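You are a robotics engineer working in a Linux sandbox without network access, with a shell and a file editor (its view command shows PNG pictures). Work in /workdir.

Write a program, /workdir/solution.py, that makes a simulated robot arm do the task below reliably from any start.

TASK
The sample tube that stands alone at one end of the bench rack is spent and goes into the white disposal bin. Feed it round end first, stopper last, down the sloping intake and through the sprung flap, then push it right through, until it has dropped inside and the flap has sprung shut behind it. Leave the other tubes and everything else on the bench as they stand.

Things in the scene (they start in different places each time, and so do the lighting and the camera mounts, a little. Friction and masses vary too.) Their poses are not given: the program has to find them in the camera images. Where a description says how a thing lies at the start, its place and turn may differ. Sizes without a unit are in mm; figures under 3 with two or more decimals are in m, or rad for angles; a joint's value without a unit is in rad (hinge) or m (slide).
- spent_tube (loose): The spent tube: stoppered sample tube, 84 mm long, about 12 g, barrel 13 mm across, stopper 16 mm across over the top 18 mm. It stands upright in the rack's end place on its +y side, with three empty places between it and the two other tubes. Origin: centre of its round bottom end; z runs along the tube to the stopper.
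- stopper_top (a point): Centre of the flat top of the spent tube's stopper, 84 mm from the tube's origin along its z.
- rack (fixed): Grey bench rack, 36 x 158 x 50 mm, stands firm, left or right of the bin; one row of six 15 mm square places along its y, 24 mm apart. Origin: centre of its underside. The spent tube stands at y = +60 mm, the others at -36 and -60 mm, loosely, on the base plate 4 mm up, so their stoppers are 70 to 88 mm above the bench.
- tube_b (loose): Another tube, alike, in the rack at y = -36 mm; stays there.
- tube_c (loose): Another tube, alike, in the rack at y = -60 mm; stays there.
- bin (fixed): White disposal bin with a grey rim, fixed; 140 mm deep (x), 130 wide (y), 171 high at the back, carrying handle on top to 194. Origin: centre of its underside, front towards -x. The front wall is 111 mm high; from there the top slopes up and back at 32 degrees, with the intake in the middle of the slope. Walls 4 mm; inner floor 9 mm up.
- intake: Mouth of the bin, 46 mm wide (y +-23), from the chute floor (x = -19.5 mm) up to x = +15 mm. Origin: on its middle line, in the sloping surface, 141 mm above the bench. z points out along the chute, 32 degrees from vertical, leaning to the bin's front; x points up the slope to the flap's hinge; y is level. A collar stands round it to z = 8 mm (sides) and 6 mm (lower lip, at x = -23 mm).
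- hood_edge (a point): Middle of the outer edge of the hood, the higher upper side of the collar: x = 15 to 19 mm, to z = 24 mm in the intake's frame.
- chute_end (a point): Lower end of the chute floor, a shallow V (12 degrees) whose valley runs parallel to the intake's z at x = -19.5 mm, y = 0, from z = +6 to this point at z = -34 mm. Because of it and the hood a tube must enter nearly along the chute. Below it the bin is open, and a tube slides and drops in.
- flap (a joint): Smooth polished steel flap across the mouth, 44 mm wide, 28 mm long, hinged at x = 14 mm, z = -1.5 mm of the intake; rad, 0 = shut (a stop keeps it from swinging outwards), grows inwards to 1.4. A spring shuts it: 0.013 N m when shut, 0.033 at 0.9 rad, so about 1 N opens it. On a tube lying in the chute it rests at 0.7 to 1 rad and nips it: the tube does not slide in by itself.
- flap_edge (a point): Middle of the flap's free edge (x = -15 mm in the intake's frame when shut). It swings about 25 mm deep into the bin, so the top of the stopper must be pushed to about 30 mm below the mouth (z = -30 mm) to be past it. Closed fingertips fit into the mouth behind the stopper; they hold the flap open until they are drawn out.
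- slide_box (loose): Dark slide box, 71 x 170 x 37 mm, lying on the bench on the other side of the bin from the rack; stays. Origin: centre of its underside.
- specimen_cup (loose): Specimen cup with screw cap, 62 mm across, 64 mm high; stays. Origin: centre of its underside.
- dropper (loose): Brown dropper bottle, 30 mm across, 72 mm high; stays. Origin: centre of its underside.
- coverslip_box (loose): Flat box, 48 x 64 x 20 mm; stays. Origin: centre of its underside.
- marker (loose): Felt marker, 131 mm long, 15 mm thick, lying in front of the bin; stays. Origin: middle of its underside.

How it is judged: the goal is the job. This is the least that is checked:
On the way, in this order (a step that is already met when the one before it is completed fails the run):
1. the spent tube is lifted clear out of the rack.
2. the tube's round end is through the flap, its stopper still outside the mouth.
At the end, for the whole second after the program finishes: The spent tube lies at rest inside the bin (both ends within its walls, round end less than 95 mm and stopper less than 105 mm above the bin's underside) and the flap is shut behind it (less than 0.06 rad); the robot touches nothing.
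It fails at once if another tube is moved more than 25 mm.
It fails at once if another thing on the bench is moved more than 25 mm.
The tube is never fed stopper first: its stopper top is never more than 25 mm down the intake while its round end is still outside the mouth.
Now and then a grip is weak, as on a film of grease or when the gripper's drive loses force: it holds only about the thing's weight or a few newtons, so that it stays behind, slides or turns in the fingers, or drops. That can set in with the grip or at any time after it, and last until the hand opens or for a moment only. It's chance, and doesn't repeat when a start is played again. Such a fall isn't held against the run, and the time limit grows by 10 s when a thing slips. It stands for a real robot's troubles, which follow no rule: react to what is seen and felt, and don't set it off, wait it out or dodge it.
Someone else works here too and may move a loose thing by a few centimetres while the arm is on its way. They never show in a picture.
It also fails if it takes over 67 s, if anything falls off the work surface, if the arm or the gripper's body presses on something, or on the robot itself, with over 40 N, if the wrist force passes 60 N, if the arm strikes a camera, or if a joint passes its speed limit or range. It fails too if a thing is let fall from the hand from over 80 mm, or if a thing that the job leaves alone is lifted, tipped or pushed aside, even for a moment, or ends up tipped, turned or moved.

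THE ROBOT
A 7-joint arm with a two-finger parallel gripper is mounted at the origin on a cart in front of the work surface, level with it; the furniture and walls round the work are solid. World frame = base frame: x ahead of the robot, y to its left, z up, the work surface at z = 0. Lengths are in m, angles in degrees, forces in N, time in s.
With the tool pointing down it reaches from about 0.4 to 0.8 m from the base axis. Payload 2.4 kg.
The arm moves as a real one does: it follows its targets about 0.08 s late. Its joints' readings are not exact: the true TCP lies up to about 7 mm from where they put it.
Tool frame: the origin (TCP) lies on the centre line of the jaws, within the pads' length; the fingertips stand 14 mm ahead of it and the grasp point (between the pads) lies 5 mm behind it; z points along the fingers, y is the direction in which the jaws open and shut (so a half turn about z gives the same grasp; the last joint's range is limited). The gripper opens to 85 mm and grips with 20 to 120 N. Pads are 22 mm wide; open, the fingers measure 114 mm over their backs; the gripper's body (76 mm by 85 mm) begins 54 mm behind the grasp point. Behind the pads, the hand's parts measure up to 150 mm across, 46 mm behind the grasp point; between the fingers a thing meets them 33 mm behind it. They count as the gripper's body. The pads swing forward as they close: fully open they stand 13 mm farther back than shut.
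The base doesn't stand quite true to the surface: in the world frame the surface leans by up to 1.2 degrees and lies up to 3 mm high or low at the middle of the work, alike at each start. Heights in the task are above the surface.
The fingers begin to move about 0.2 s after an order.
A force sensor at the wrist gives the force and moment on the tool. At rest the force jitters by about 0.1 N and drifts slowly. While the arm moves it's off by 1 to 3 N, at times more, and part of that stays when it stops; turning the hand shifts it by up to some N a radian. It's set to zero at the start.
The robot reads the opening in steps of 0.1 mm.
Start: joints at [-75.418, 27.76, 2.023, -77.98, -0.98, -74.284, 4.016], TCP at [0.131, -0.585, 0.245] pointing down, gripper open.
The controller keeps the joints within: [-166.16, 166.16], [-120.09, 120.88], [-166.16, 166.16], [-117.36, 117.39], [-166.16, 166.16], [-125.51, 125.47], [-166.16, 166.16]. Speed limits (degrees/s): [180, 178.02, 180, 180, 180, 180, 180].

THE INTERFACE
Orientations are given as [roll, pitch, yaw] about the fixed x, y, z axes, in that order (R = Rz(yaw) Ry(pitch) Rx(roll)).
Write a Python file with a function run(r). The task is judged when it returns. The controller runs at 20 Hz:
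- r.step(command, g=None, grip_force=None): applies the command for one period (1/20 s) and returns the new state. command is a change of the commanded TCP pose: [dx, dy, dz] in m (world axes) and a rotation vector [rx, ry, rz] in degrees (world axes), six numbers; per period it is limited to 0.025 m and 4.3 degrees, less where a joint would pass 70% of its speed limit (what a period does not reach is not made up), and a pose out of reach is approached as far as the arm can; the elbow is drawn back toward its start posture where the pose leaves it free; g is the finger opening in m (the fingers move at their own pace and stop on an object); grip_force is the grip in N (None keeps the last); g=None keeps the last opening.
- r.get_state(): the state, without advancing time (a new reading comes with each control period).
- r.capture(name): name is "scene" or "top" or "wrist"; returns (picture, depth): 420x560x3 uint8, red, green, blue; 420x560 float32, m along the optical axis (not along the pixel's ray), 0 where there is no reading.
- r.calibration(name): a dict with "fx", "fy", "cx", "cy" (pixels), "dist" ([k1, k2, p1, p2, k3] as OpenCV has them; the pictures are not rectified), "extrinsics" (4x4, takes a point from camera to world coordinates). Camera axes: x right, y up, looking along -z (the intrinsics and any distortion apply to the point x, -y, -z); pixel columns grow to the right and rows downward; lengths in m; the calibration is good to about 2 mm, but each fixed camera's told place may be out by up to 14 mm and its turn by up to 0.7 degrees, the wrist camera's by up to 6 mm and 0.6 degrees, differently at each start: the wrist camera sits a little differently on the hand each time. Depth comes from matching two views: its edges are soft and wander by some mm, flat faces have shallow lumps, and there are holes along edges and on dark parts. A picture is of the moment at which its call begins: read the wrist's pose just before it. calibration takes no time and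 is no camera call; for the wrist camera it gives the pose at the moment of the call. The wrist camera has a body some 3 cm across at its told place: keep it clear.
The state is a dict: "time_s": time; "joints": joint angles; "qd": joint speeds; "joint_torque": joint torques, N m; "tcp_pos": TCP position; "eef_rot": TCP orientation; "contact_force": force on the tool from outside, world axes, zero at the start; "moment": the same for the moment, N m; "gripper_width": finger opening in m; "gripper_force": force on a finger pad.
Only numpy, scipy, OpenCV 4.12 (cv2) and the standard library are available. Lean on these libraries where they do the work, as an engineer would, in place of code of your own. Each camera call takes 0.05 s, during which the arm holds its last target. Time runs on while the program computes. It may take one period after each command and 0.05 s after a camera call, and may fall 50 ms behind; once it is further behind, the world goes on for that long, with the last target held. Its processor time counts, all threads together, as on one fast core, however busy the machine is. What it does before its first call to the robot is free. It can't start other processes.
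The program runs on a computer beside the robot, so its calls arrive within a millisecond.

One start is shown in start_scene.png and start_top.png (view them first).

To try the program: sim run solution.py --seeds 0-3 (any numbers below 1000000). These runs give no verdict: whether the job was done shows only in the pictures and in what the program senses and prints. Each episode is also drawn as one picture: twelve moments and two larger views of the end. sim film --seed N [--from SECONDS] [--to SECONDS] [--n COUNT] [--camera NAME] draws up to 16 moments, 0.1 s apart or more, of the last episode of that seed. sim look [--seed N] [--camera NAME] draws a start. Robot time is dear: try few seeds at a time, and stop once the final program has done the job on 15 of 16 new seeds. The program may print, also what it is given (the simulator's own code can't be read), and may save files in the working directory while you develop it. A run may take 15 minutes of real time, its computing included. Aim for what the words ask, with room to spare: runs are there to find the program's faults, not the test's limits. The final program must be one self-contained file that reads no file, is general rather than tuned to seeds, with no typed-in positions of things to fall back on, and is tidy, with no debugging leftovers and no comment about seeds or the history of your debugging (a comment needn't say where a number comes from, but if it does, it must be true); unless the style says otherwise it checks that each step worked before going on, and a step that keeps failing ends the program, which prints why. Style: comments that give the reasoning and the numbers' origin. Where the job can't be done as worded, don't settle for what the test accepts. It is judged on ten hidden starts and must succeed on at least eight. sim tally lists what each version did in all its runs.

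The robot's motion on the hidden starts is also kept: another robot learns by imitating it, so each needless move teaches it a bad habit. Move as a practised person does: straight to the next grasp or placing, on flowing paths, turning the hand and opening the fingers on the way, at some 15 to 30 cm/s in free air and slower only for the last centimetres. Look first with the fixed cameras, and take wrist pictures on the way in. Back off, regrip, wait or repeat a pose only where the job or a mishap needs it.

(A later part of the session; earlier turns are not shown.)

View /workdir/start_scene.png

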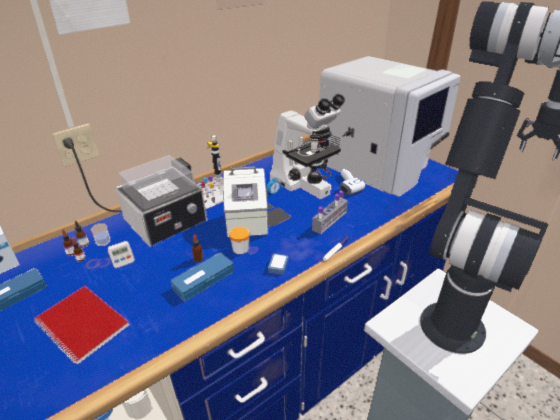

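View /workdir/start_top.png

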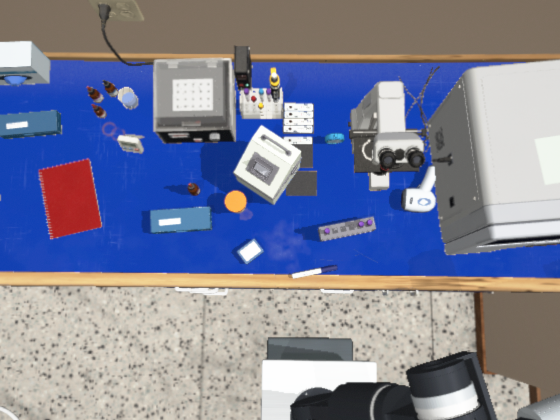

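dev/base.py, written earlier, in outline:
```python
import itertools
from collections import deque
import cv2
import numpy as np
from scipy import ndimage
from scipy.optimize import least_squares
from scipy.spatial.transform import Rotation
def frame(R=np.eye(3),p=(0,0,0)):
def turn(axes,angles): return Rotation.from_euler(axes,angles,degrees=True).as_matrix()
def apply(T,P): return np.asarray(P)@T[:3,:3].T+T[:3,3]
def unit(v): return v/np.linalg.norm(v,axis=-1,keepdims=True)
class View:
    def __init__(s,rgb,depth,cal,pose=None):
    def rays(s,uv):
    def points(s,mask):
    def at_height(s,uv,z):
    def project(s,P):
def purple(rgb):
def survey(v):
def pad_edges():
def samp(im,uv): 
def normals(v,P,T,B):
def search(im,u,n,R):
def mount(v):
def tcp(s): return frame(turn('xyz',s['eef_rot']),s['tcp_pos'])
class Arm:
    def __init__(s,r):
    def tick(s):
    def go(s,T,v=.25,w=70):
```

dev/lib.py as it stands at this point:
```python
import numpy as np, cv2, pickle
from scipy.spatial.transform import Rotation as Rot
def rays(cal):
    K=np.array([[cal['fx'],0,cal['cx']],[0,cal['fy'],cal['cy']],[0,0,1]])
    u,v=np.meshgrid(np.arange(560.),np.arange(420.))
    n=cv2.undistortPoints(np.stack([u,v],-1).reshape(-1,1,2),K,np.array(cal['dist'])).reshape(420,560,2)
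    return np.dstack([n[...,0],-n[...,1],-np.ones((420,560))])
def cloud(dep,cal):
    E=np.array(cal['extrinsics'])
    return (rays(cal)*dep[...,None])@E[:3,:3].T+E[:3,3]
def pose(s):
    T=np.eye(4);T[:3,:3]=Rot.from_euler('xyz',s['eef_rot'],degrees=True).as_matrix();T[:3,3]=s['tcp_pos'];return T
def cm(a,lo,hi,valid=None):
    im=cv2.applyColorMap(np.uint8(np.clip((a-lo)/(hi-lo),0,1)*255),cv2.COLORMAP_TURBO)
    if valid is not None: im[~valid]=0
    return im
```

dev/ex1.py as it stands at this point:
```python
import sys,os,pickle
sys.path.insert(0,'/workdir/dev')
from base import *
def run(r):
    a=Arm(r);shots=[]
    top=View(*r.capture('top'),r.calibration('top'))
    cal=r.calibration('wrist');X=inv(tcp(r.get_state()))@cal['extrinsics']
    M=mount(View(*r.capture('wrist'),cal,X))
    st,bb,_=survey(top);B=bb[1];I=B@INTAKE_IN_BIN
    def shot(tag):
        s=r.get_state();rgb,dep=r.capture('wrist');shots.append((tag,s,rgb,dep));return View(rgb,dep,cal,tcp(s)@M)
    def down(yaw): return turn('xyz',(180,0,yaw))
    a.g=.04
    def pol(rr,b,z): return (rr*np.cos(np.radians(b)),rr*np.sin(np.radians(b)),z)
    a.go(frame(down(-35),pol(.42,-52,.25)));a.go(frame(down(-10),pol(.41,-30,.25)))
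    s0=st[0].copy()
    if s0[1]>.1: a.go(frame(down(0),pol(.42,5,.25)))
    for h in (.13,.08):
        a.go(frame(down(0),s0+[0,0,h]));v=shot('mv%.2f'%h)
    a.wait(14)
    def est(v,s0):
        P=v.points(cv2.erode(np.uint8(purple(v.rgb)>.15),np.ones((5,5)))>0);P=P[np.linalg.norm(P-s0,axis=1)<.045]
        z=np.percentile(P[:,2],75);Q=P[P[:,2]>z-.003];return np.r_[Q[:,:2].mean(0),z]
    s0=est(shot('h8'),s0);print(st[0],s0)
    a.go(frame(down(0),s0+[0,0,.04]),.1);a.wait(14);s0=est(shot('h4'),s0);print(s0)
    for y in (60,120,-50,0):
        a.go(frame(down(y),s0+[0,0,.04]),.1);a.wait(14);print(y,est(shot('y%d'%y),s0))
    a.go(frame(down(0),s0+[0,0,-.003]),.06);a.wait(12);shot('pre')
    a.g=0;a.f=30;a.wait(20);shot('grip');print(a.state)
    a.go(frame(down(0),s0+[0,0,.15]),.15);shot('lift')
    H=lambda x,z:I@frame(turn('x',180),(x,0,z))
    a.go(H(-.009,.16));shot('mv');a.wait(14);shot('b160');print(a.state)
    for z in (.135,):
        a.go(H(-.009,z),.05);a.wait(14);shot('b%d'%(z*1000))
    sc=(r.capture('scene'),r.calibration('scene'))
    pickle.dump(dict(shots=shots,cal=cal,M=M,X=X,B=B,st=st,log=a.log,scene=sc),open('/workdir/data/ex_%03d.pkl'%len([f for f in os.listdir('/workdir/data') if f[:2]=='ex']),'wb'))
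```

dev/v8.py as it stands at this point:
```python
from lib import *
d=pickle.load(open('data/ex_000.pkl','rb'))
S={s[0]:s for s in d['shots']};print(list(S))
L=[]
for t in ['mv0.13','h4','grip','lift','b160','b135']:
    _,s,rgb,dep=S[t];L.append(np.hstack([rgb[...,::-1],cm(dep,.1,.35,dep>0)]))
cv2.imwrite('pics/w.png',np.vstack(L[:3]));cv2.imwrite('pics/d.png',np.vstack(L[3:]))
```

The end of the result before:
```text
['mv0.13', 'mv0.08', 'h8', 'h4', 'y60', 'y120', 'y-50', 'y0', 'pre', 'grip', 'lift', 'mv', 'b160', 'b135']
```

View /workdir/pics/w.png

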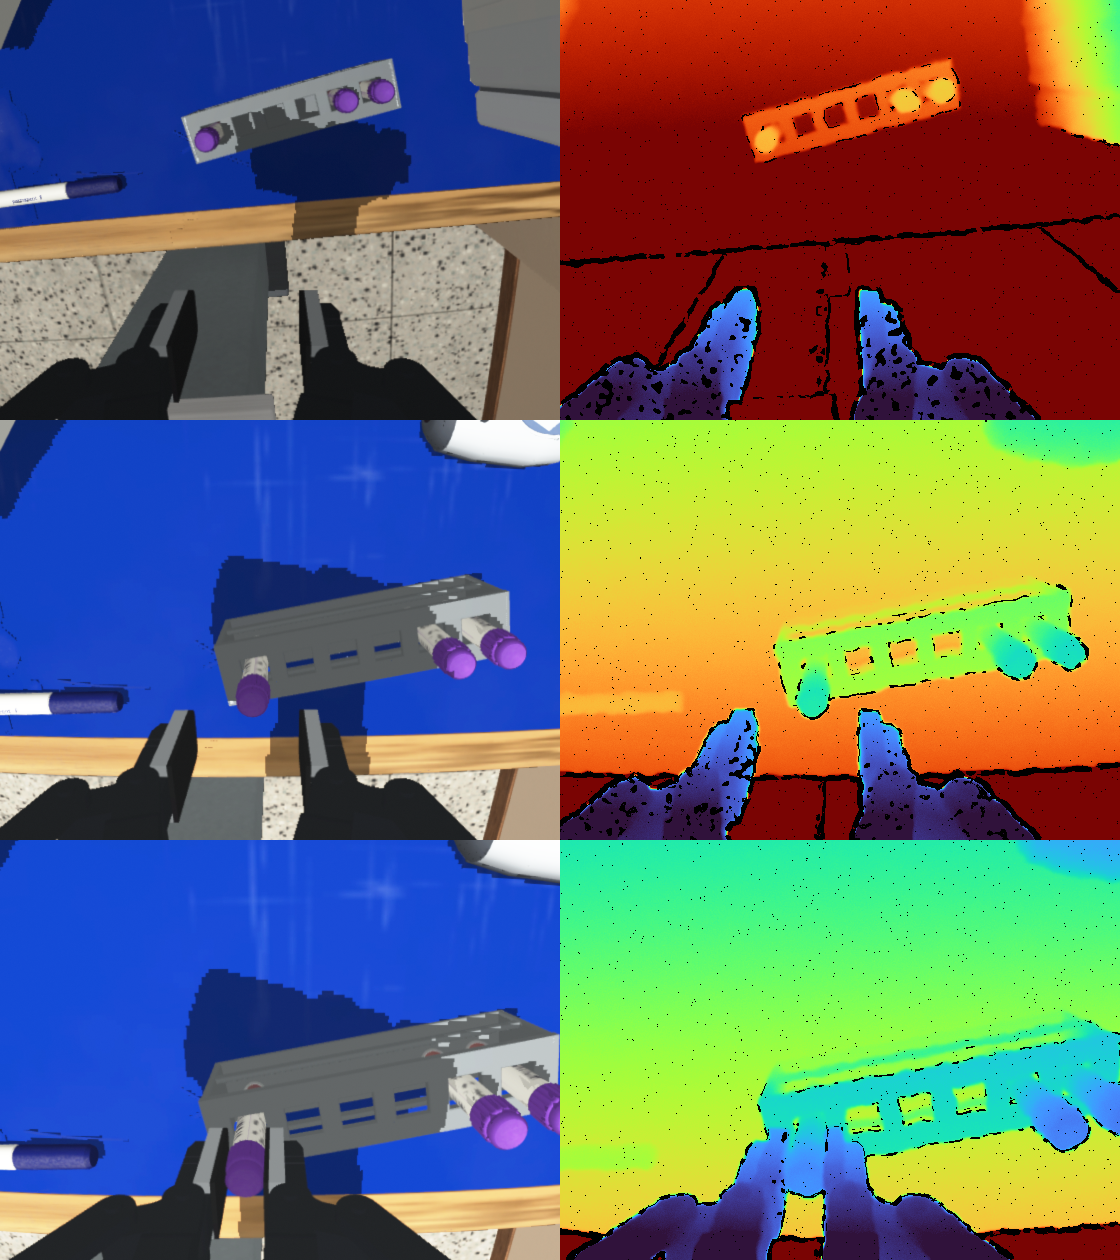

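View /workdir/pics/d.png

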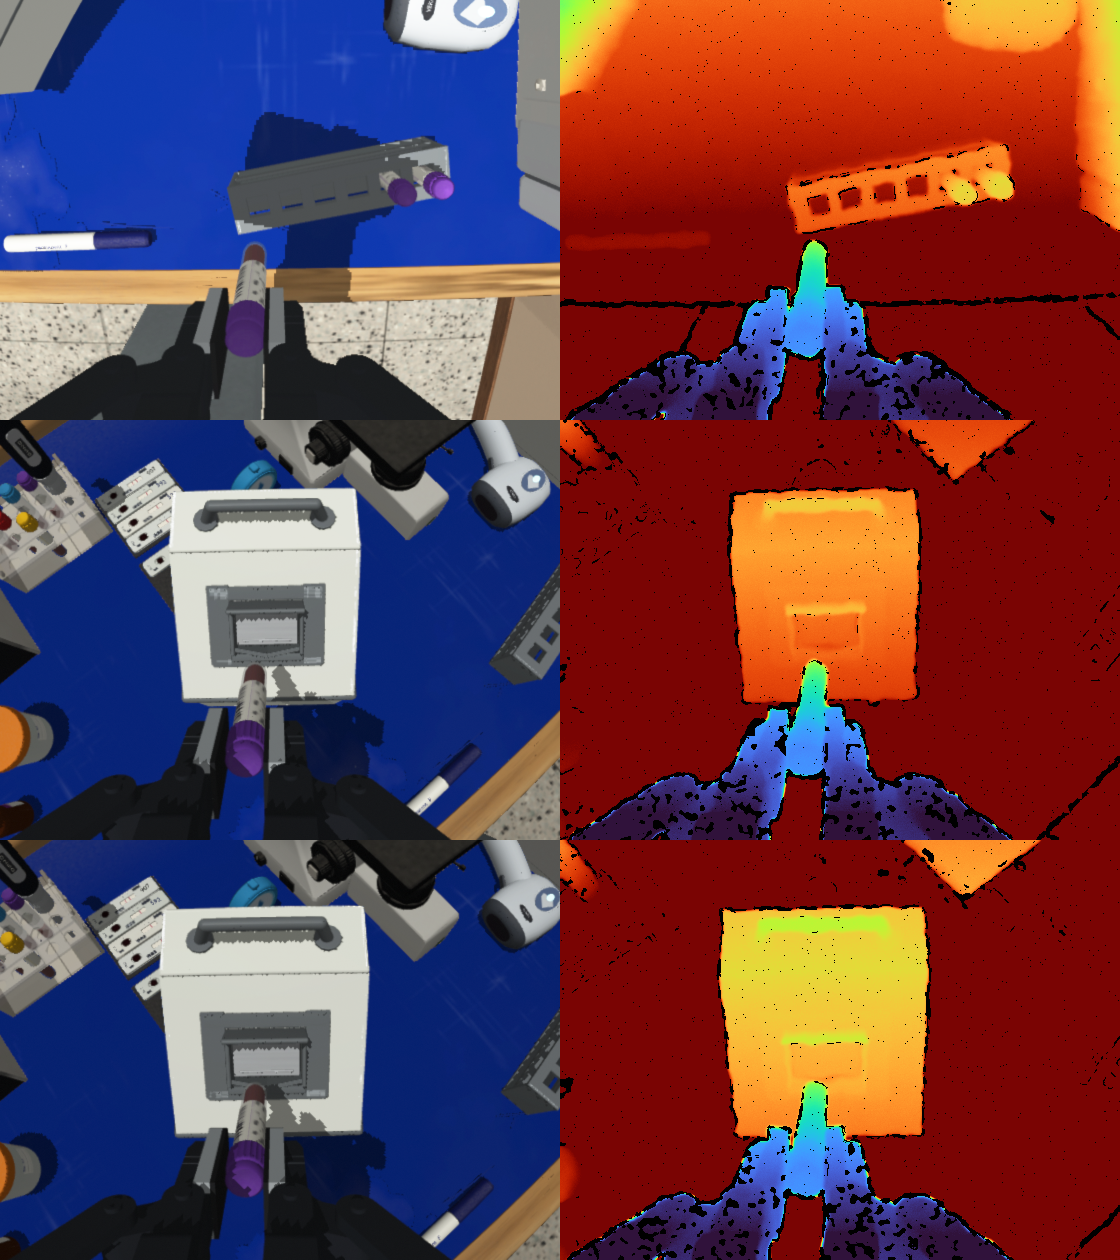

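```bash
cd /workdir; cat > dev/v9.py <<'E'
from base import *
from lib import cm
import pickle
np.set_printoptions(precision=2,suppress=True,linewidth=150)
out=[]
for f in (0,1):
    d=pickle.load(open('data/ex_%03d.pkl'%f,'rb'))
    S={s[0]:s for s in d['shots']}
    V=lambda t:View(S[t][2],S[t][3],d['cal'],tcp(S[t][1])@d['M'])
    s0=d['st'][0];A=[];b=[]
    for t in ['mv0.13','mv0.08','h8','h4','y60','y120','y-50','y0','pre','grip']:
        v=V(t);m=np.uint8(purple(v.rgb)>.12);m=cv2.morphologyEx(m,cv2.MORPH_OPEN,np.ones((3,3)));n,lab,stt,cen=cv2.connectedComponentsWithStats(m)
        k=1+np.linalg.norm(cen[1:]-v.project(s0),axis=1).argmin()
        P=v.points(cv2.erode(np.uint8(lab==k),np.ones((5,5)))>0);z=np.percentile(P[:,2],75)
        c=v.at_height(cen[k],z-.009)[0];print(t,c[:2]*1e3,z*1e3,stt[k,4],np.linalg.norm(S[t][1]['qd']))
        if t[0]=='y' or t=='h4':
            T=tcp(S[t][1]);A.append(np.c_[np.eye(2),T[:2,:2]]);b.append(c[:2])
    x=np.linalg.lstsq(np.vstack(A),np.concatenate(b),rcond=None);print('centre, bias in tool',x[0]*1e3,x[1])
    v=V('b135');I=d['B']@INTAKE_IN_BIN
    W=v.points(cv2.erode(np.uint8(v.rgb.min(2)>150),np.ones((9,9)))>0)
    L=apply(inv(I),W);sl=(abs(L[:,1])<.06)&(abs(L[:,0])<.045)&(abs(L[:,2])<.02)&((abs(L[:,1])>.04)|(abs(L[:,0])>.035))
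    c=np.linalg.lstsq(np.c_[L[sl,:2],np.ones(sl.sum())],L[sl,2],rcond=None)[0];print('slope plane',np.degrees(c[:2]),c[2]*1e3)
    I=I@frame(turn('yx',(-np.degrees(c[0]),np.degrees(c[1]))),(0,0,c[2]))
    yy,xx=np.meshgrid(np.arange(.08,-.08,-.0002),np.arange(.08,-.07,-.0002));G=apply(I,np.dstack([xx,yy,0*xx]))
    uv=v.project(G);im=samp(v.rgb,uv)[...,::-1].copy()
    for q in range(-60,81,20):
        cv2.putText(im,str(q),(0,(80-q)*5),0,.4,(0,0,255));cv2.line(im,(25,(80-q)*5),(45,(80-q)*5),(0,0,255));cv2.putText(im,str(q),((80-q)*5,740),0,.4,(0,0,255));cv2.line(im,((80-q)*5,715),((80-q)*5,730),(0,0,255))
    Z=np.zeros((420,560),np.float32);Z[v.depth>0]=apply(inv(I),v.points(v.depth>0))[:,2]
    out.append(np.hstack([im,cm(samp(Z,uv),-.01,.025)]))
    print(apply(inv(I),v.pose[:3,3])*1e3)
cv2.imwrite('pics/d.png',np.vstack(out))
lg=d['log'];print('cmd-actual at rest',[(T[:3,3]-s['tcp_pos'])*1e3 for s,T in lg[-2:]])
E
python3 dev/v9.py
```

View /workdir/pics/d.png

```text
mv0.13 [ 467.5  -136.52] 89.15318655294833 480 36.24321033889944
mv0.08 [ 467.18 -136.78] 88.57929860972054 521 30.049461492193245
h8 [ 467.35 -137.44] 88.49378401718776 794 8.485170253862565
h4 [ 467.43 -138.03] 88.40885092292852 1184 5.879058210831845
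y60 [ 466.14 -136.94] 88.58129410842602 1201 7.477470720724778
y120 [ 464.55 -137.5 ] 88.46943617104202 1220 8.211311678714953
y-50 [ 467.38 -139.21] 88.02608096311693 1167 7.824836789948574
y0 [ 467.51 -137.97] 88.2520573255057 1177 0.7037136875147803
pre [ 467.51 -138.62] 88.26746791512275 2003 0.19916959905803347
grip [ 467.49 -138.43] 88.4472593980705 1952 0.26357747054031394
centre, bias in tool [ 465.91 -138.55    1.53   -0.61] [0.]
slope plane [-0.03  0.39] 5.143160564877843
[ 80.39 -11.29 255.5 ]
mv0.13 [474.82 -72.6 ] 89.53724335787099 510 36.5741683733382
mv0.08 [474.99 -72.64] 89.37452877565275 533 29.67874038027907
h8 [475.5  -72.89] 88.95529975432315 793 9.359284376295046
h4 [475.73 -72.99] 88.81083260620386 1174 6.216867563368509
y60 [475.13 -71.45] 88.86952188457944 1168 7.5585645310939285
y120 [473.35 -71.23] 88.86148659887668 1188 8.260094263342411
y-50 [475.02 -73.99] 88.4605062651074 1163 7.258034797566049
y0 [475.74 -72.86] 88.56420115984363 1172 0.8615575026567802
pre [476.02 -73.06] 88.32711595799789 1984 0.24441290157237514
grip [476.06 -73.06] 88.5803640393721 1817 0.346910120308715
centre, bias in tool [474.1  -72.73   1.62   0.17] [0.]
slope plane [-0.6  -4.08] 5.616354573009533
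[ 74.56 -34.87 254.78]
cmd-actual at rest [array([0.54, 0.88, 0.24]), array([0.41, 0.74, 0.1 ])]
```

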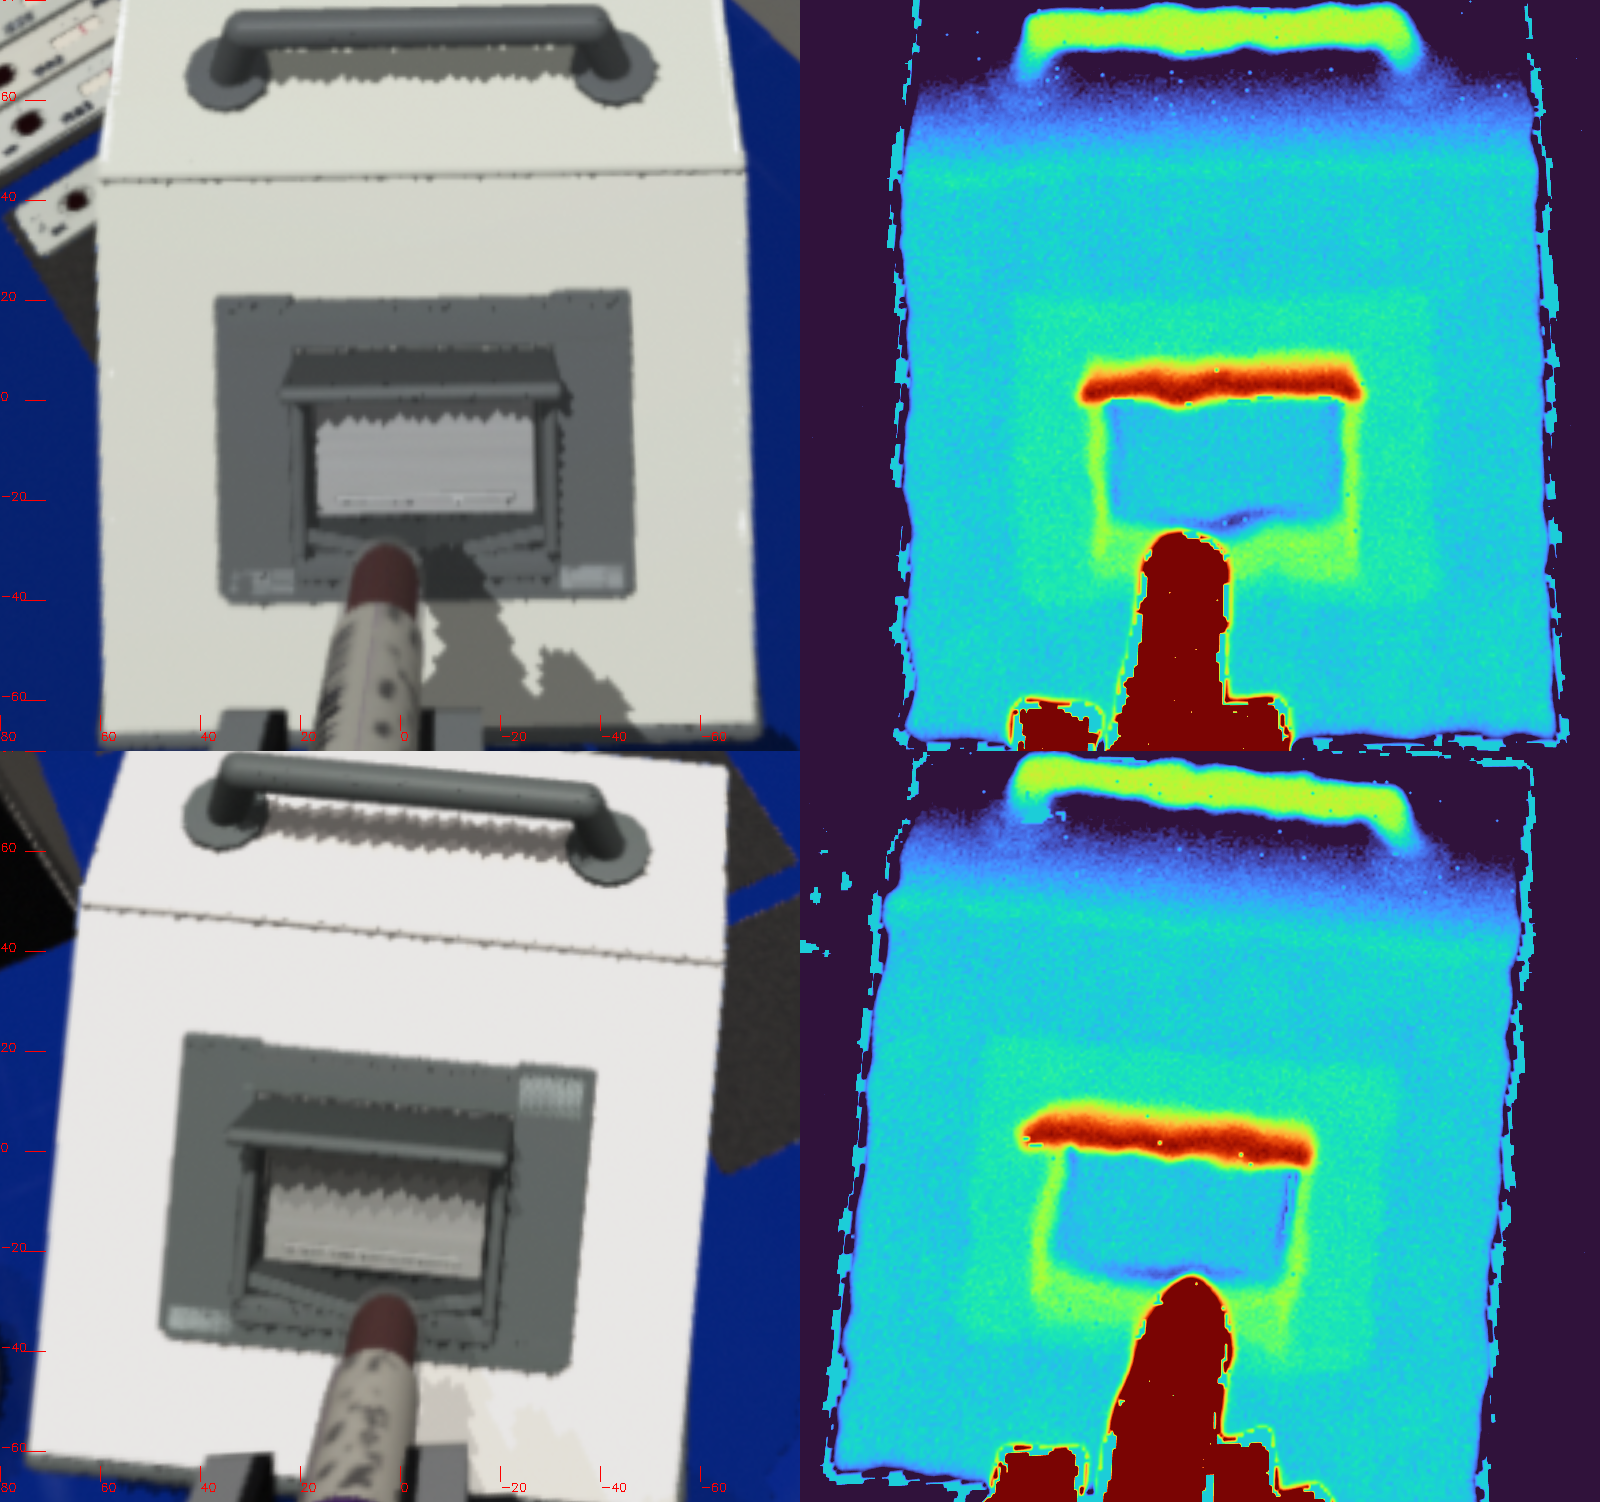

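```bash
cd /workdir; cat > dev/v10.py <<'E'
from base import *
import pickle
np.set_printoptions(precision=1,suppress=True,linewidth=190)
d=pickle.load(open('data/ex_000.pkl','rb'));lg=d['log']
for i,(s,T) in enumerate(lg):
    if (i<75 and i%2==0) or 268<i<345:
        print(i,'%.2f'%s['time_s'],s['tcp_pos']*1e3,(T[:3,3]-s['tcp_pos'])*1e3,s['joints'],s['contact_force'],'%.1f %.1f'%(s['gripper_width']*1e3,s['gripper_force']))
# kinematics: product of exponentials guess
J=np.radians([s['joints'] for s,T in lg]);TT=np.array([tcp(s) for s,T in lg])
def fk(q,p,sg):
    T=np.tile(np.eye(4),(len(q),1,1))
    for k,(ax,o) in enumerate(zip('zyzyzyz',[(0,0,0),(0,0,p[0]),(0,0,0),(p[4],0,p[1]),(p[5],0,0),(0,0,p[2]),(0,0,0)])):
        A=np.tile(frame(p=o),(len(q),1,1));A[:,:3,:3]=Rotation.from_euler(ax,q[:,k]*sg[k]).as_matrix();T=T@A
    return T@frame(p=(0,0,p[3]))
for sg in ([1,1,1,-1,1,-1,1],[1,1,1,-1,1,-1,-1]):
    s=least_squares(lambda p:(fk(J,p,sg)[:,:3,3]-TT[:,:3,3]).ravel(),[.3,.4,.4,.3,0,0]);print(s.x*1e3,np.std(s.fun)*1e3)
    print((inv(fk(J,s.x,sg))@TT)[[0,300],:3,:3])
E
python3 dev/v10.py
```

```text
0 0.27 [ 131.4 -585.1  244.9] [ 0.3  0.6 -0. ] [-75.4  27.8   2.  -78.   -1.  -74.3   4. ] [ 0.  -0.1 -0.2] 85.4 0.0
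2 0.37 [ 131.6 -584.1  245.3] [ 2.6  4.6 -0.3] [-75.4  27.6   2.  -78.2  -1.  -74.2   3.8] [-0.5 -0.2  0.3] 85.4 0.0
4 0.47 [ 134.4 -577.   245.1] [ 6.5 10.9  0.2] [-74.9  26.8   2.  -79.5  -1.  -73.8   3.1] [-0.7 -1.  -0.2] 79.9 0.0
6 0.57 [ 142.1 -561.   245.1] [ 8.8 15.1  0.6] [-73.9  25.1   2.2 -82.1  -1.  -73.    1.7] [-0.5  0.1 -1.3] 66.2 0.0
8 0.67 [ 153.2 -539.4  245.8] [ 9.  15.9  0.3] [-72.5  22.7   2.5 -85.3  -1.  -72.    0. ] [-0.5  0.3  0.3] 51.6 0.0
10 0.77 [ 164.7 -516.7  246.8] [ 8.6 15.5 -0.3] [-70.9  20.3   2.9 -88.6  -1.  -71.1  -1.7] [-1.7 -0.3  1.1] 40.1 0.0
12 0.87 [ 176.1 -494.3  247.5] [ 8.4 15.4 -0.5] [-69.2  18.    3.2 -91.7  -1.  -70.3  -3.4] [-0.8 -0.4 -0.5] 40.0 0.0
14 0.97 [ 187.3 -472.   248. ] [ 8.4 15.4 -0.5] [-67.5  15.8   3.7 -94.5  -1.  -69.6  -4.9] [-1.5 -0.6 -0.7] 40.0 0.0
16 1.07 [ 198.4 -449.7  248.5] [ 8.5 15.5 -0.5] [-65.6  13.7   4.1 -97.2  -1.  -69.1  -6.3] [-0.9  1.  -0. ] 40.0 0.0
18 1.17 [ 209.5 -427.4  248.9] [ 8.6 15.6 -0.6] [-63.7  11.7   4.6 -99.6  -1.  -68.6  -7.6] [-0.5 -0.2 -0.6] 40.0 0.0
20 1.27 [ 220.4 -405.3  249.4] [ 8.9 15.8 -0.6] [ -61.7    9.8    5.2 -101.9   -1.   -68.3   -8.8] [-1.3  0.1 -0.1] 40.0 0.0
22 1.37 [ 231.6 -383.1  249.9] [ 8.8 15.8 -0.6] [ -59.6    8.     5.8 -104.1   -0.9  -68.    -9.8] [-1.1  1.2 -0.6] 40.0 0.0
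24 1.47 [ 242.7 -361.1  250.3] [ 8.9 15.2 -0.7] [ -57.4    6.3    6.4 -105.9   -0.8  -67.8  -10.6] [-1.  -0.1 -0.3] 40.0 0.0
26 1.57 [ 254.1 -340.1  250.8] [ 9.7 14.4 -0.9] [ -55.1    4.8    7.1 -107.5   -0.7  -67.6  -11.4] [-1.8 -0.   0. ] 40.0 0.0
28 1.67 [ 266.7 -320.2  251. ] [11.  14.2 -1. ] [ -52.9    3.7    7.9 -108.7   -0.6  -67.5  -12. ] [-1.  -0.7  0.1] 40.0 0.0
30 1.77 [ 281.1 -300.7  251.1] [11.7 14.4 -1.1] [ -50.5    2.9    8.8 -109.6   -0.6  -67.5  -12.5] [-1.7  0.8 -0.6] 40.0 0.0
32 1.87 [ 296.3 -281.   251. ] [11.7 14.5 -1. ] [ -48.     2.3    9.8 -110.2   -0.5  -67.4  -12.9] [-1.  -0.6  0. ] 40.0 0.0
34 1.97 [ 311.6 -261.2  251. ] [11.6 14.6 -1. ] [ -45.4    1.9   10.8 -110.6   -0.5  -67.4  -13.3] [-0.8 -1.1 -0.3] 40.0 0.0
36 2.07 [ 326.8 -241.5  251. ] [11.4 14.1 -1.1] [ -42.9    1.7   11.8 -110.9   -0.5  -67.4  -13.7] [-1.4 -0.9 -0.3] 40.0 0.0
38 2.17 [ 341.8 -222.4  250.7] [12.2 12.  -2.2] [ -40.5    1.7   12.8 -110.9   -0.5  -67.3  -13.9] [-2.1 -0.4 -0.2] 40.0 0.0
40 2.27 [ 357.4 -205.6  248.6] [14.6  9.1 -3.7] [ -38.2    2.3   13.7 -110.6   -0.6  -67.1  -13.7] [-2.2  0.2  0.7] 40.0 0.0
42 2.37 [ 376.1 -192.6  244.7] [16.1  8.2 -5.2] [ -36.     3.6   14.6 -109.8   -1.   -66.6  -12.9] [-2.4 -0.5 -0.1] 40.0 0.0
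44 2.47 [ 396.8 -180.9  238.9] [16.7  8.2 -5.4] [ -34.     5.5   15.4 -108.6   -1.6  -66.   -11.8] [-1.9 -0.5  0.1] 40.0 0.0
46 2.57 [ 418.  -169.3  232.6] [16.5  8.2 -5.1] [ -32.     7.7   16.1 -107.1   -2.4  -65.5  -10.7] [-1.8 -1.   0.3] 40.0 0.0
48 2.72 [ 439.6 -157.5  225.6] [13.1  6.5 -5.8] [ -30.    10.    16.7 -105.5   -3.2  -65.    -9.7] [-2.6 -0.4 -0.3] 40.0 0.0
50 2.82 [ 455.7 -149.8  218. ] [  8.1   5.  -11.3] [ -28.5   11.8   16.9 -104.4   -3.9  -64.1   -9.1] [-0.9 -0.3  0.8] 40.0 0.0
52 2.97 [ 466.7 -143.3  202. ] [  0.9   0.6 -13.3] [ -27.1   13.8   16.8 -104.4   -4.4  -62.3   -8.6] [-1.3 -0.5  1.5] 40.0 0.0
54 3.07 [ 469.2 -142.5  186. ] [ -1.2  -0.1 -11.8] [ -26.2   15.1   16.  -105.2   -4.8  -60.    -8.4] [-1.5 -0.4 -0.2] 40.0 0.0
56 3.17 [ 467.6 -142.3  172.6] [ 0.4 -0.2 -4. ] [ -25.5   16.2   15.2 -106.    -4.9  -58.5   -8.3] [-2.2 -0.8 -1.4] 40.0 0.0
58 3.27 [ 467.4 -143.1  168.5] [ 0.6  0.6 -0.5] [ -24.9   16.6   14.4 -106.1   -4.9  -58.    -8.4] [-1.6 -0.9 -0.1] 40.0 0.0
60 3.37 [ 467.  -143.1  168.3] [ 0.9  0.6 -0.3] [ -24.3   16.6   13.7 -106.    -4.7  -57.9   -8.6] [-2. -1. -0.] 40.0 0.0
62 3.47 [ 467.7 -143.1  168.9] [ 0.3  0.6 -0.9] [ -23.7   16.7   13.1 -105.8   -4.5  -57.9   -8.8] [-2.  -0.7  0. ] 40.0 0.0
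64 3.57 [ 467.9 -143.   168.9] [ 0.1  0.5 -0.9] [ -23.2   16.8   12.4 -105.7   -4.3  -57.9   -9. ] [-1.9 -0.9 -0. ] 40.0 0.0
66 3.72 [ 468.  -142.9  168.4] [ 0.   0.4 -1.3] [ -22.7   16.9   11.8 -105.6   -4.1  -57.9   -9.2] [-2.  -0.8 -0. ] 40.0 0.0
68 3.82 [ 468.4 -142.7  166.8] [-0.3  0.7 -3.7] [ -22.2   17.1   11.3 -105.5   -3.9  -57.6   -9.3] [-1.6 -0.8  0.2] 40.0 0.0
70 3.92 [ 469.9 -142.6  162.4] [-1.5  1.6 -7.1] [ -21.6   17.6   10.7 -105.6   -3.8  -56.9   -9.3] [-1.5 -0.9  0.2] 40.0 0.0
72 4.02 [ 469.7 -141.4  153.4] [-0.9  1.5 -7.8] [ -21.    18.3   10.1 -106.1   -3.8  -55.7   -9.2] [-2.  -0.4  0.5] 40.0 0.0
74 4.12 [ 469.1 -139.9  142.9] [-0.   1.  -6.1] [ -20.4   19.2    9.6 -106.7   -3.8  -54.4   -9.1] [-1.5 -1.3 -0.1] 40.0 0.0
269 14.12 [ 469.4 -138.9   85.6] [-0.1  0.3 -0.2] [  -8.    27.    -5.7 -105.9    3.6  -47.2  -15.5] [-1.8 -0.9  0.2] 40.0 0.0
270 14.22 [ 469.5 -138.8   85.6] [-0.1  0.3 -0.2] [  -8.    27.    -5.7 -105.9    3.6  -47.1  -15.5] [-1.9 -0.8  0.2] 40.0 0.0
271 14.27 [ 469.5 -138.8   85.6] [-0.1  0.3 -0.2] [  -8.    27.    -5.7 -105.9    3.6  -47.2  -15.5] [-2.  -0.9  0.2] 40.0 0.0
272 14.32 [ 469.4 -138.8   85.6] [-0.   0.2 -0.1] [  -8.    27.    -5.7 -105.9    3.6  -47.2  -15.4] [-1.9 -0.7  0.2] 40.0 0.0
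273 14.37 [ 469.3 -138.7   85.5] [ 0.1  0.2 -0.1] [  -8.    27.    -5.7 -106.     3.6  -47.2  -15.4] [-1.9 -0.8  0.2] 40.0 0.0
274 14.42 [ 469.2 -138.7   85.5] [ 0.1  0.1 -0. ] [  -8.    27.    -5.7 -106.     3.6  -47.2  -15.4] [-1.8 -0.7  0.1] 34.1 0.0
275 14.47 [ 469.2 -138.7   85.4] [ 0.1  0.1 -0. ] [  -8.    27.    -5.7 -106.     3.6  -47.2  -15.4] [-1.8 -0.9  0.1] 26.7 0.0
276 14.52 [ 469.2 -138.7   85.4] [ 0.1  0.1 -0. ] [  -8.    27.    -5.7 -106.     3.6  -47.1  -15.4] [-1.9 -0.8  0.1] 19.2 0.0
277 14.57 [ 469.3 -138.7   85.5] [ 0.   0.2 -0.1] [  -8.    27.    -5.7 -106.     3.6  -47.1  -15.4] [-2.  -0.8  4.7] 14.6 29.3
278 14.62 [ 469.3 -138.7   85.5] [ 0.   0.2 -0.1] [  -8.    27.    -5.6 -106.     3.6  -47.1  -15.4] [-1.9 -0.7  1.7] 14.6 29.2
279 14.67 [ 469.4 -138.7   85.5] [-0.   0.2 -0.1] [  -8.    27.    -5.6 -106.     3.5  -47.1  -15.4] [-1.9 -0.7  1.5] 14.6 29.2
280 14.72 [ 469.4 -138.7   85.5] [-0.   0.2 -0.1] [  -8.    27.    -5.6 -106.     3.5  -47.1  -15.4] [-1.9 -0.7  1.1] 14.6 29.2
281 14.77 [ 469.4 -138.8   85.5] [-0.   0.2 -0.1] [  -8.    27.    -5.6 -106.     3.5  -47.1  -15.4] [-1.8 -0.8  0.3] 14.6 29.2
282 14.82 [ 469.4 -138.8   85.6] [-0.1  0.2 -0.1] [  -8.    27.    -5.6 -106.     3.5  -47.1  -15.4] [-1.8 -0.9 -0. ] 14.6 29.2
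283 14.87 [ 469.4 -138.9   85.6] [-0.1  0.3 -0.2] [  -8.1   27.    -5.6 -106.     3.5  -47.1  -15.4] [-1.9 -0.8 -0.2] 14.6 29.2
284 14.92 [ 469.4 -138.9   85.6] [-0.   0.3 -0.2] [  -8.1   27.    -5.6 -106.     3.5  -47.1  -15.4] [-1.8 -1.  -0.1] 14.6 29.2
285 14.97 [ 469.3 -138.9   85.6] [ 0.1  0.3 -0.2] [  -8.1   27.    -5.6 -106.     3.5  -47.1  -15.4] [-1.9 -0.9 -0. ] 14.6 29.2
286 15.02 [ 469.2 -138.9   85.6] [ 0.1  0.3 -0.2] [  -8.1   27.    -5.6 -106.     3.5  -47.1  -15.4] [-1.9 -0.9 -0.1] 14.6 29.2
287 15.07 [ 469.2 -138.9   85.6] [ 0.1  0.3 -0.2] [  -8.1   27.    -5.6 -106.     3.5  -47.1  -15.4] [-1.9 -0.8 -0.1] 14.6 29.2
288 15.12 [ 469.3 -138.9   85.7] [ 0.1  0.3 -0.2] [  -8.1   27.    -5.6 -106.     3.5  -47.1  -15.4] [-1.8 -0.9 -0.1] 14.6 29.2
289 15.17 [ 469.3 -138.9   85.7] [ 0.1  0.3 -0.3] [  -8.1   27.    -5.6 -106.     3.5  -47.1  -15.4] [-1.9 -0.8 -0. ] 14.6 29.2
290 15.27 [ 469.3 -138.9   85.7] [0.  0.3 0.1] [  -8.1   27.    -5.6 -106.     3.4  -47.1  -15.4] [-1.8 -0.9 -0.1] 14.6 29.2
291 15.32 [ 469.4 -138.9   85.9] [-0.   0.4  1. ] [  -8.1   27.    -5.5 -106.     3.4  -47.1  -15.3] [-1.9 -1.  -0.2] 14.6 29.2
292 15.37 [ 469.3 -138.9   86.5] [0.  0.4 2.7] [  -8.1   26.9   -5.5 -106.     3.4  -47.2  -15.3] [-1.5 -1.1 -0.5] 14.6 29.2
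293 15.42 [ 468.4 -138.7   87.8] [0.9 0.2 5.1] [  -8.1   26.7   -5.5 -106.     3.4  -47.5  -15.3] [-2.1 -1.  -0.4] 14.6 29.2
294 15.47 [ 467.9 -138.5   90.6] [ 1.5 -0.   7.5] [  -8.1   26.5   -5.5 -105.9    3.4  -47.9  -15.3] [-1.3 -0.6 -1.2] 14.6 29.2
295 15.52 [ 468.  -138.5   95.3] [ 1.3 -0.   9.3] [  -8.1   26.1   -5.5 -105.7    3.3  -48.6  -15.2] [-2.  -0.9 -0.8] 14.6 29.2
296 15.57 [ 468.3 -138.5  101.5] [ 1.  -0.1 10.2] [  -8.1   25.5   -5.6 -105.4    3.2  -49.4  -15.2] [-1.5 -1.2 -0.6] 14.6 29.2
297 15.62 [ 468.8 -138.5  108.8] [ 0.5 -0.1 10.4] [  -8.    24.9   -5.6 -105.     3.1  -50.3  -15.1] [-0.7 -1.   0. ] 14.6 29.2
298 15.67 [ 469.2 -138.6  116.6] [ 0.1  0.  10.1] [  -8.    24.2   -5.6 -104.7    3.   -51.3  -15. ] [-0.9 -0.9 -0.5] 14.6 29.2
299 15.72 [ 469.4 -138.7  124.4] [-0.   0.1  9.8] [  -8.    23.6   -5.7 -104.3    2.9  -52.3  -14.9] [-1.5 -0.9  0.4] 14.6 29.2
300 15.77 [ 469.4 -138.7  132.1] [-0.1  0.2  9.5] [  -7.9   22.9   -5.7 -103.9    2.8  -53.3  -14.9] [-1.5 -1.  -0.1] 14.6 29.2
301 15.82 [ 469.5 -138.8  139.7] [-0.1  0.2  9.4] [  -7.9   22.3   -5.7 -103.5    2.8  -54.3  -14.8] [-1.6 -0.8 -0. ] 14.6 29.2
302 15.87 [ 469.4 -138.8  147.3] [-0.1  0.2  9.4] [  -7.9   21.7   -5.8 -103.     2.7  -55.3  -14.7] [-1.3 -0.4 -0.5] 14.6 29.2
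303 15.92 [ 469.4 -138.7  154.8] [-0.1  0.2  9.4] [  -7.9   21.1   -5.8 -102.6    2.6  -56.3  -14.6] [-1.2 -0.6 -0.7] 14.6 29.2
304 15.97 [ 469.4 -138.7  162.2] [-0.1  0.2  9.4] [  -7.8   20.6   -5.8 -102.1    2.5  -57.3  -14.6] [-1.7 -0.5 -0.6] 14.6 29.2
305 16.02 [ 469.4 -138.8  169.8] [-0.   0.2  9.4] [  -7.8   20.    -5.8 -101.6    2.4  -58.3  -14.5] [-2.1 -1.2 -0.2] 14.6 29.2
306 16.07 [ 469.3 -138.8  177.3] [0.  0.2 9.4] [  -7.8   19.5   -5.8 -101.2    2.3  -59.3  -14.4] [-1.3 -1.2  0. ] 14.6 29.2
307 16.12 [ 469.3 -138.9  184.8] [0.1 0.3 9.4] [  -7.8   19.    -5.8 -100.6    2.2  -60.4  -14.3] [-1.3 -0.9  0.1] 14.6 29.2
308 16.17 [ 469.2 -139.   192.3] [0.1 0.5 9.4] [  -7.8   18.5   -5.8 -100.1    2.1  -61.4  -14.3] [-1.9 -1.2 -0.1] 14.6 29.2
309 16.22 [ 469.1 -139.1  199.8] [0.2 0.6 9.4] [ -7.8  18.   -5.8 -99.6   2.  -62.4 -14.2] [-1.6 -1.2 -0.3] 14.6 29.2
310 16.27 [ 469.  -139.3  207.3] [0.3 0.7 9.1] [ -7.8  17.6  -5.8 -99.    2.  -63.4 -14.1] [-1.5 -1.3 -0.3] 14.6 29.2
311 16.37 [ 470.  -139.7  218.8] [-0.4  1.7  4.4] [ -7.8  16.9  -5.8 -98.1   1.9 -64.7 -14. ] [-1.2 -1.6  0. ] 14.6 29.2
312 16.42 [ 469.2 -139.4  222.2] [1.  3.1 6.9] [ -7.8  16.7  -5.8 -97.9   1.8 -65.3 -13.8] [-2.4 -1.9 -0.5] 14.6 29.2
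313 16.47 [ 469.1 -138.3  226.9] [2.4 5.5 7.1] [ -7.7  16.3  -5.7 -97.6   1.7 -65.9 -13.3] [-2.6 -1.6 -0.2] 14.6 29.2
314 16.52 [ 470.7 -135.8  232. ] [3.  8.8 5.6] [ -7.3  15.9  -5.7 -97.4   1.6 -66.2 -12.4] [-2.2 -1.2  0.5] 14.6 29.2
315 16.57 [ 472.8 -131.2  236.7] [ 3.9 12.4  3.5] [ -6.7  15.3  -5.7 -97.4   1.4 -66.1 -10.9] [-2.3 -1.9  0.4] 14.6 29.2
316 16.62 [ 476.3 -124.5  240.6] [ 4.  15.6  1.6] [ -5.7  14.7  -5.7 -97.7   1.1 -65.4  -8.7] [-2.  -2.4 -0.2] 14.6 29.2
317 16.67 [ 480.  -115.6  243.2] [ 4.4 17.7  0.6] [ -4.3  14.   -5.7 -98.3   0.7 -64.3  -5.9] [-1.8 -1.3  0.9] 14.6 29.2
318 16.72 [ 483.7 -104.9  244.9] [ 5.  18.7  0.3] [ -2.7  13.2  -5.6 -99.1   0.2 -63.   -2.6] [-1.9 -0.3 -0.2] 14.6 29.2
319 16.77 [487.6 -93.2 246.4] [ 5.5 18.6  0.4] [ -1.   12.5  -5.6 -99.9  -0.6 -61.6   1.1] [-2.3 -0.9  0. ] 14.6 29.2
320 16.82 [491.6 -81.2 247.9] [ 5.7 18.3  0.4] [   0.9   11.8   -5.5 -100.8   -1.5  -60.2    5. ] [-1.4 -0.4  0.4] 14.6 29.2
321 16.87 [495.9 -69.2 249.5] [ 5.7 17.9  0.3] [   2.8   11.2   -5.5 -101.5   -2.7  -58.8    9.1] [-1.2 -1.1 -0.2] 14.6 29.2
322 16.92 [500.2 -57.4 251.1] [ 5.7 17.8  0.2] [   4.7   10.7   -5.4 -102.2   -4.   -57.4   13.4] [-1.5 -0.7 -1. ] 14.6 29.2
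323 16.97 [504.5 -45.7 252.7] [ 5.7 17.6  0.1] [   6.6   10.3   -5.3 -102.9   -5.4  -56.2   17.8] [-1.9 -1.2 -0.2] 14.6 29.2
324 17.02 [508.8 -34.  254.3] [ 5.7 17.6  0.1] [   8.6   10.    -5.2 -103.5   -7.1  -55.    22.4] [-1.7 -0.8  0.1] 14.6 29.2
325 17.07 [513.1 -22.3 255.9] [ 5.7 17.6  0.1] [  10.6    9.8   -5.1 -103.9   -8.9  -53.9   27.1] [-1.5 -1.7 -0.3] 14.6 29.2
326 17.12 [517.4 -10.6 257.4] [ 5.7 17.5  0.1] [  12.6    9.7   -5.  -104.4  -10.9  -53.    31.9] [-1.4  0.   0.7] 14.6 29.2
327 17.17 [521.7   1.  259. ] [ 5.8 17.5 -0. ] [  14.6    9.7   -5.  -104.7  -13.   -52.2   36.9] [-1.4 -0.1 -0.1] 14.6 29.2
328 17.22 [525.9  12.7 261. ] [ 5.8 17.5 -0.6] [  16.6    9.7   -5.  -104.9  -15.2  -51.5   41.9] [-1.3 -0.8 -1.1] 14.6 29.2
329 17.27 [530.3  24.3 263. ] [ 5.8 17.5 -1. ] [  18.7    9.9   -4.9 -105.1  -17.5  -51.1   47. ] [-1.4 -0.8  0.2] 14.6 29.2
330 17.32 [534.5  36.1 264.7] [ 5.8 17.3 -1.2] [  20.7   10.3   -4.9 -105.1  -19.9  -50.8   52.1] [-1.2 -0.3 -0.1] 14.6 29.2
331 17.37 [538.3  48.1 265.6] [ 6.4 17.  -0.5] [  22.7   10.7   -4.9 -105.1  -22.2  -50.6   57.1] [-1.2 -0.7 -1.1] 14.6 29.2
332 17.42 [542.3  60.4 266.5] [ 6.7 16.3  0.1] [  24.7   11.3   -5.  -104.9  -24.6  -50.6   62.1] [-1.7 -0.1 -2. ] 14.6 29.2
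333 17.47 [546.7  72.6 267.8] [ 6.4 15.2  0.2] [  26.6   12.1   -5.  -104.6  -26.9  -50.8   67. ] [-0.6 -0.  -1.3] 14.6 29.2
334 17.57 [552.9  91.3 268.9] [3.8 6.4 0.4] [  29.4   13.3   -5.1 -103.8  -29.7  -51.3   73.2] [-1.   1.2 -2.2] 14.6 29.2
335 17.62 [554.8  96.3 270. ] [4.9 9.6 0.4] [  30.4   13.8   -5.3 -103.5  -31.   -51.8   76.1] [-1.  -0.5 -1.1] 14.6 29.2
336 17.67 [557.8 102.9 271.5] [ 4.1  8.8 -0.4] [  31.6   14.5   -5.5 -103.   -32.4  -52.2   79.1] [-1.5  0.2 -0.7] 14.6 29.2
337 17.72 [560.6 110.2 272.3] [ 2.6  5.  -0.7] [  32.7   15.1   -5.6 -102.5  -33.5  -52.7   81.4] [-1.7  1.  -0.7] 14.6 29.2
338 17.77 [562.4 115.7 272.5] [ 1.4  1.2 -0.7] [  33.5   15.6   -5.8 -102.1  -34.1  -53.    83. ] [-0.9  0.8 -1.2] 14.6 29.2
339 17.82 [563.3 118.8 272.5] [ 0.7 -1.3 -0.6] [  34.    15.9   -5.9 -101.8  -34.5  -53.1   83.9] [-0.7  0.5 -0.9] 14.6 29.2
340 17.87 [563.6 119.7 272.5] [ 0.4 -2.1 -0.5] [  34.2   16.1   -6.1 -101.7  -34.6  -53.2   84.3] [-0.7  0.4 -1. ] 14.6 29.2
341 17.92 [563.7 119.  272.6] [ 0.3 -1.4 -0.6] [  34.4   16.1   -6.2 -101.7  -34.6  -53.3   84.5] [-0.8  0.2 -1. ] 14.6 29.2
342 17.97 [563.8 117.8 272.8] [ 0.3 -0.3 -0.9] [  34.4   16.2   -6.4 -101.7  -34.6  -53.3   84.5] [-0.9 -0.1 -0.6] 14.6 29.2
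343 18.02 [563.9 116.9 273.1] [ 0.1  0.7 -1.2] [  34.5   16.2   -6.6 -101.7  -34.6  -53.3   84.5] [-1.1 -0.3 -1. ] 14.6 29.2
344 18.07 [564.1 116.3 273.3] [-0.   1.3 -1.4] [  34.6   16.2   -6.7 -101.6  -34.6  -53.3   84.5] [-0.8 -0.1 -0.6] 14.6 29.2
[378.7 337.  393.1 349.8  21.4 -44.8] 16.027578120768197
[[[-1. -0. -0.]
  [ 0. -1.  0.]
  [-0.  0.  1.]]

 [[-1. -0. -0.]
  [ 0. -1.  0.]
  [-0.  0.  1.]]]
[378.7 337.  393.1 349.8  21.4 -44.8] 16.027578120768197
[[[-1.   0.1 -0. ]
  [-0.1 -1.   0. ]
  [-0.   0.   1. ]]

 [[-0.9 -0.5 -0. ]
  [ 0.5 -0.9  0. ]
  [-0.   0.   1. ]]]
```

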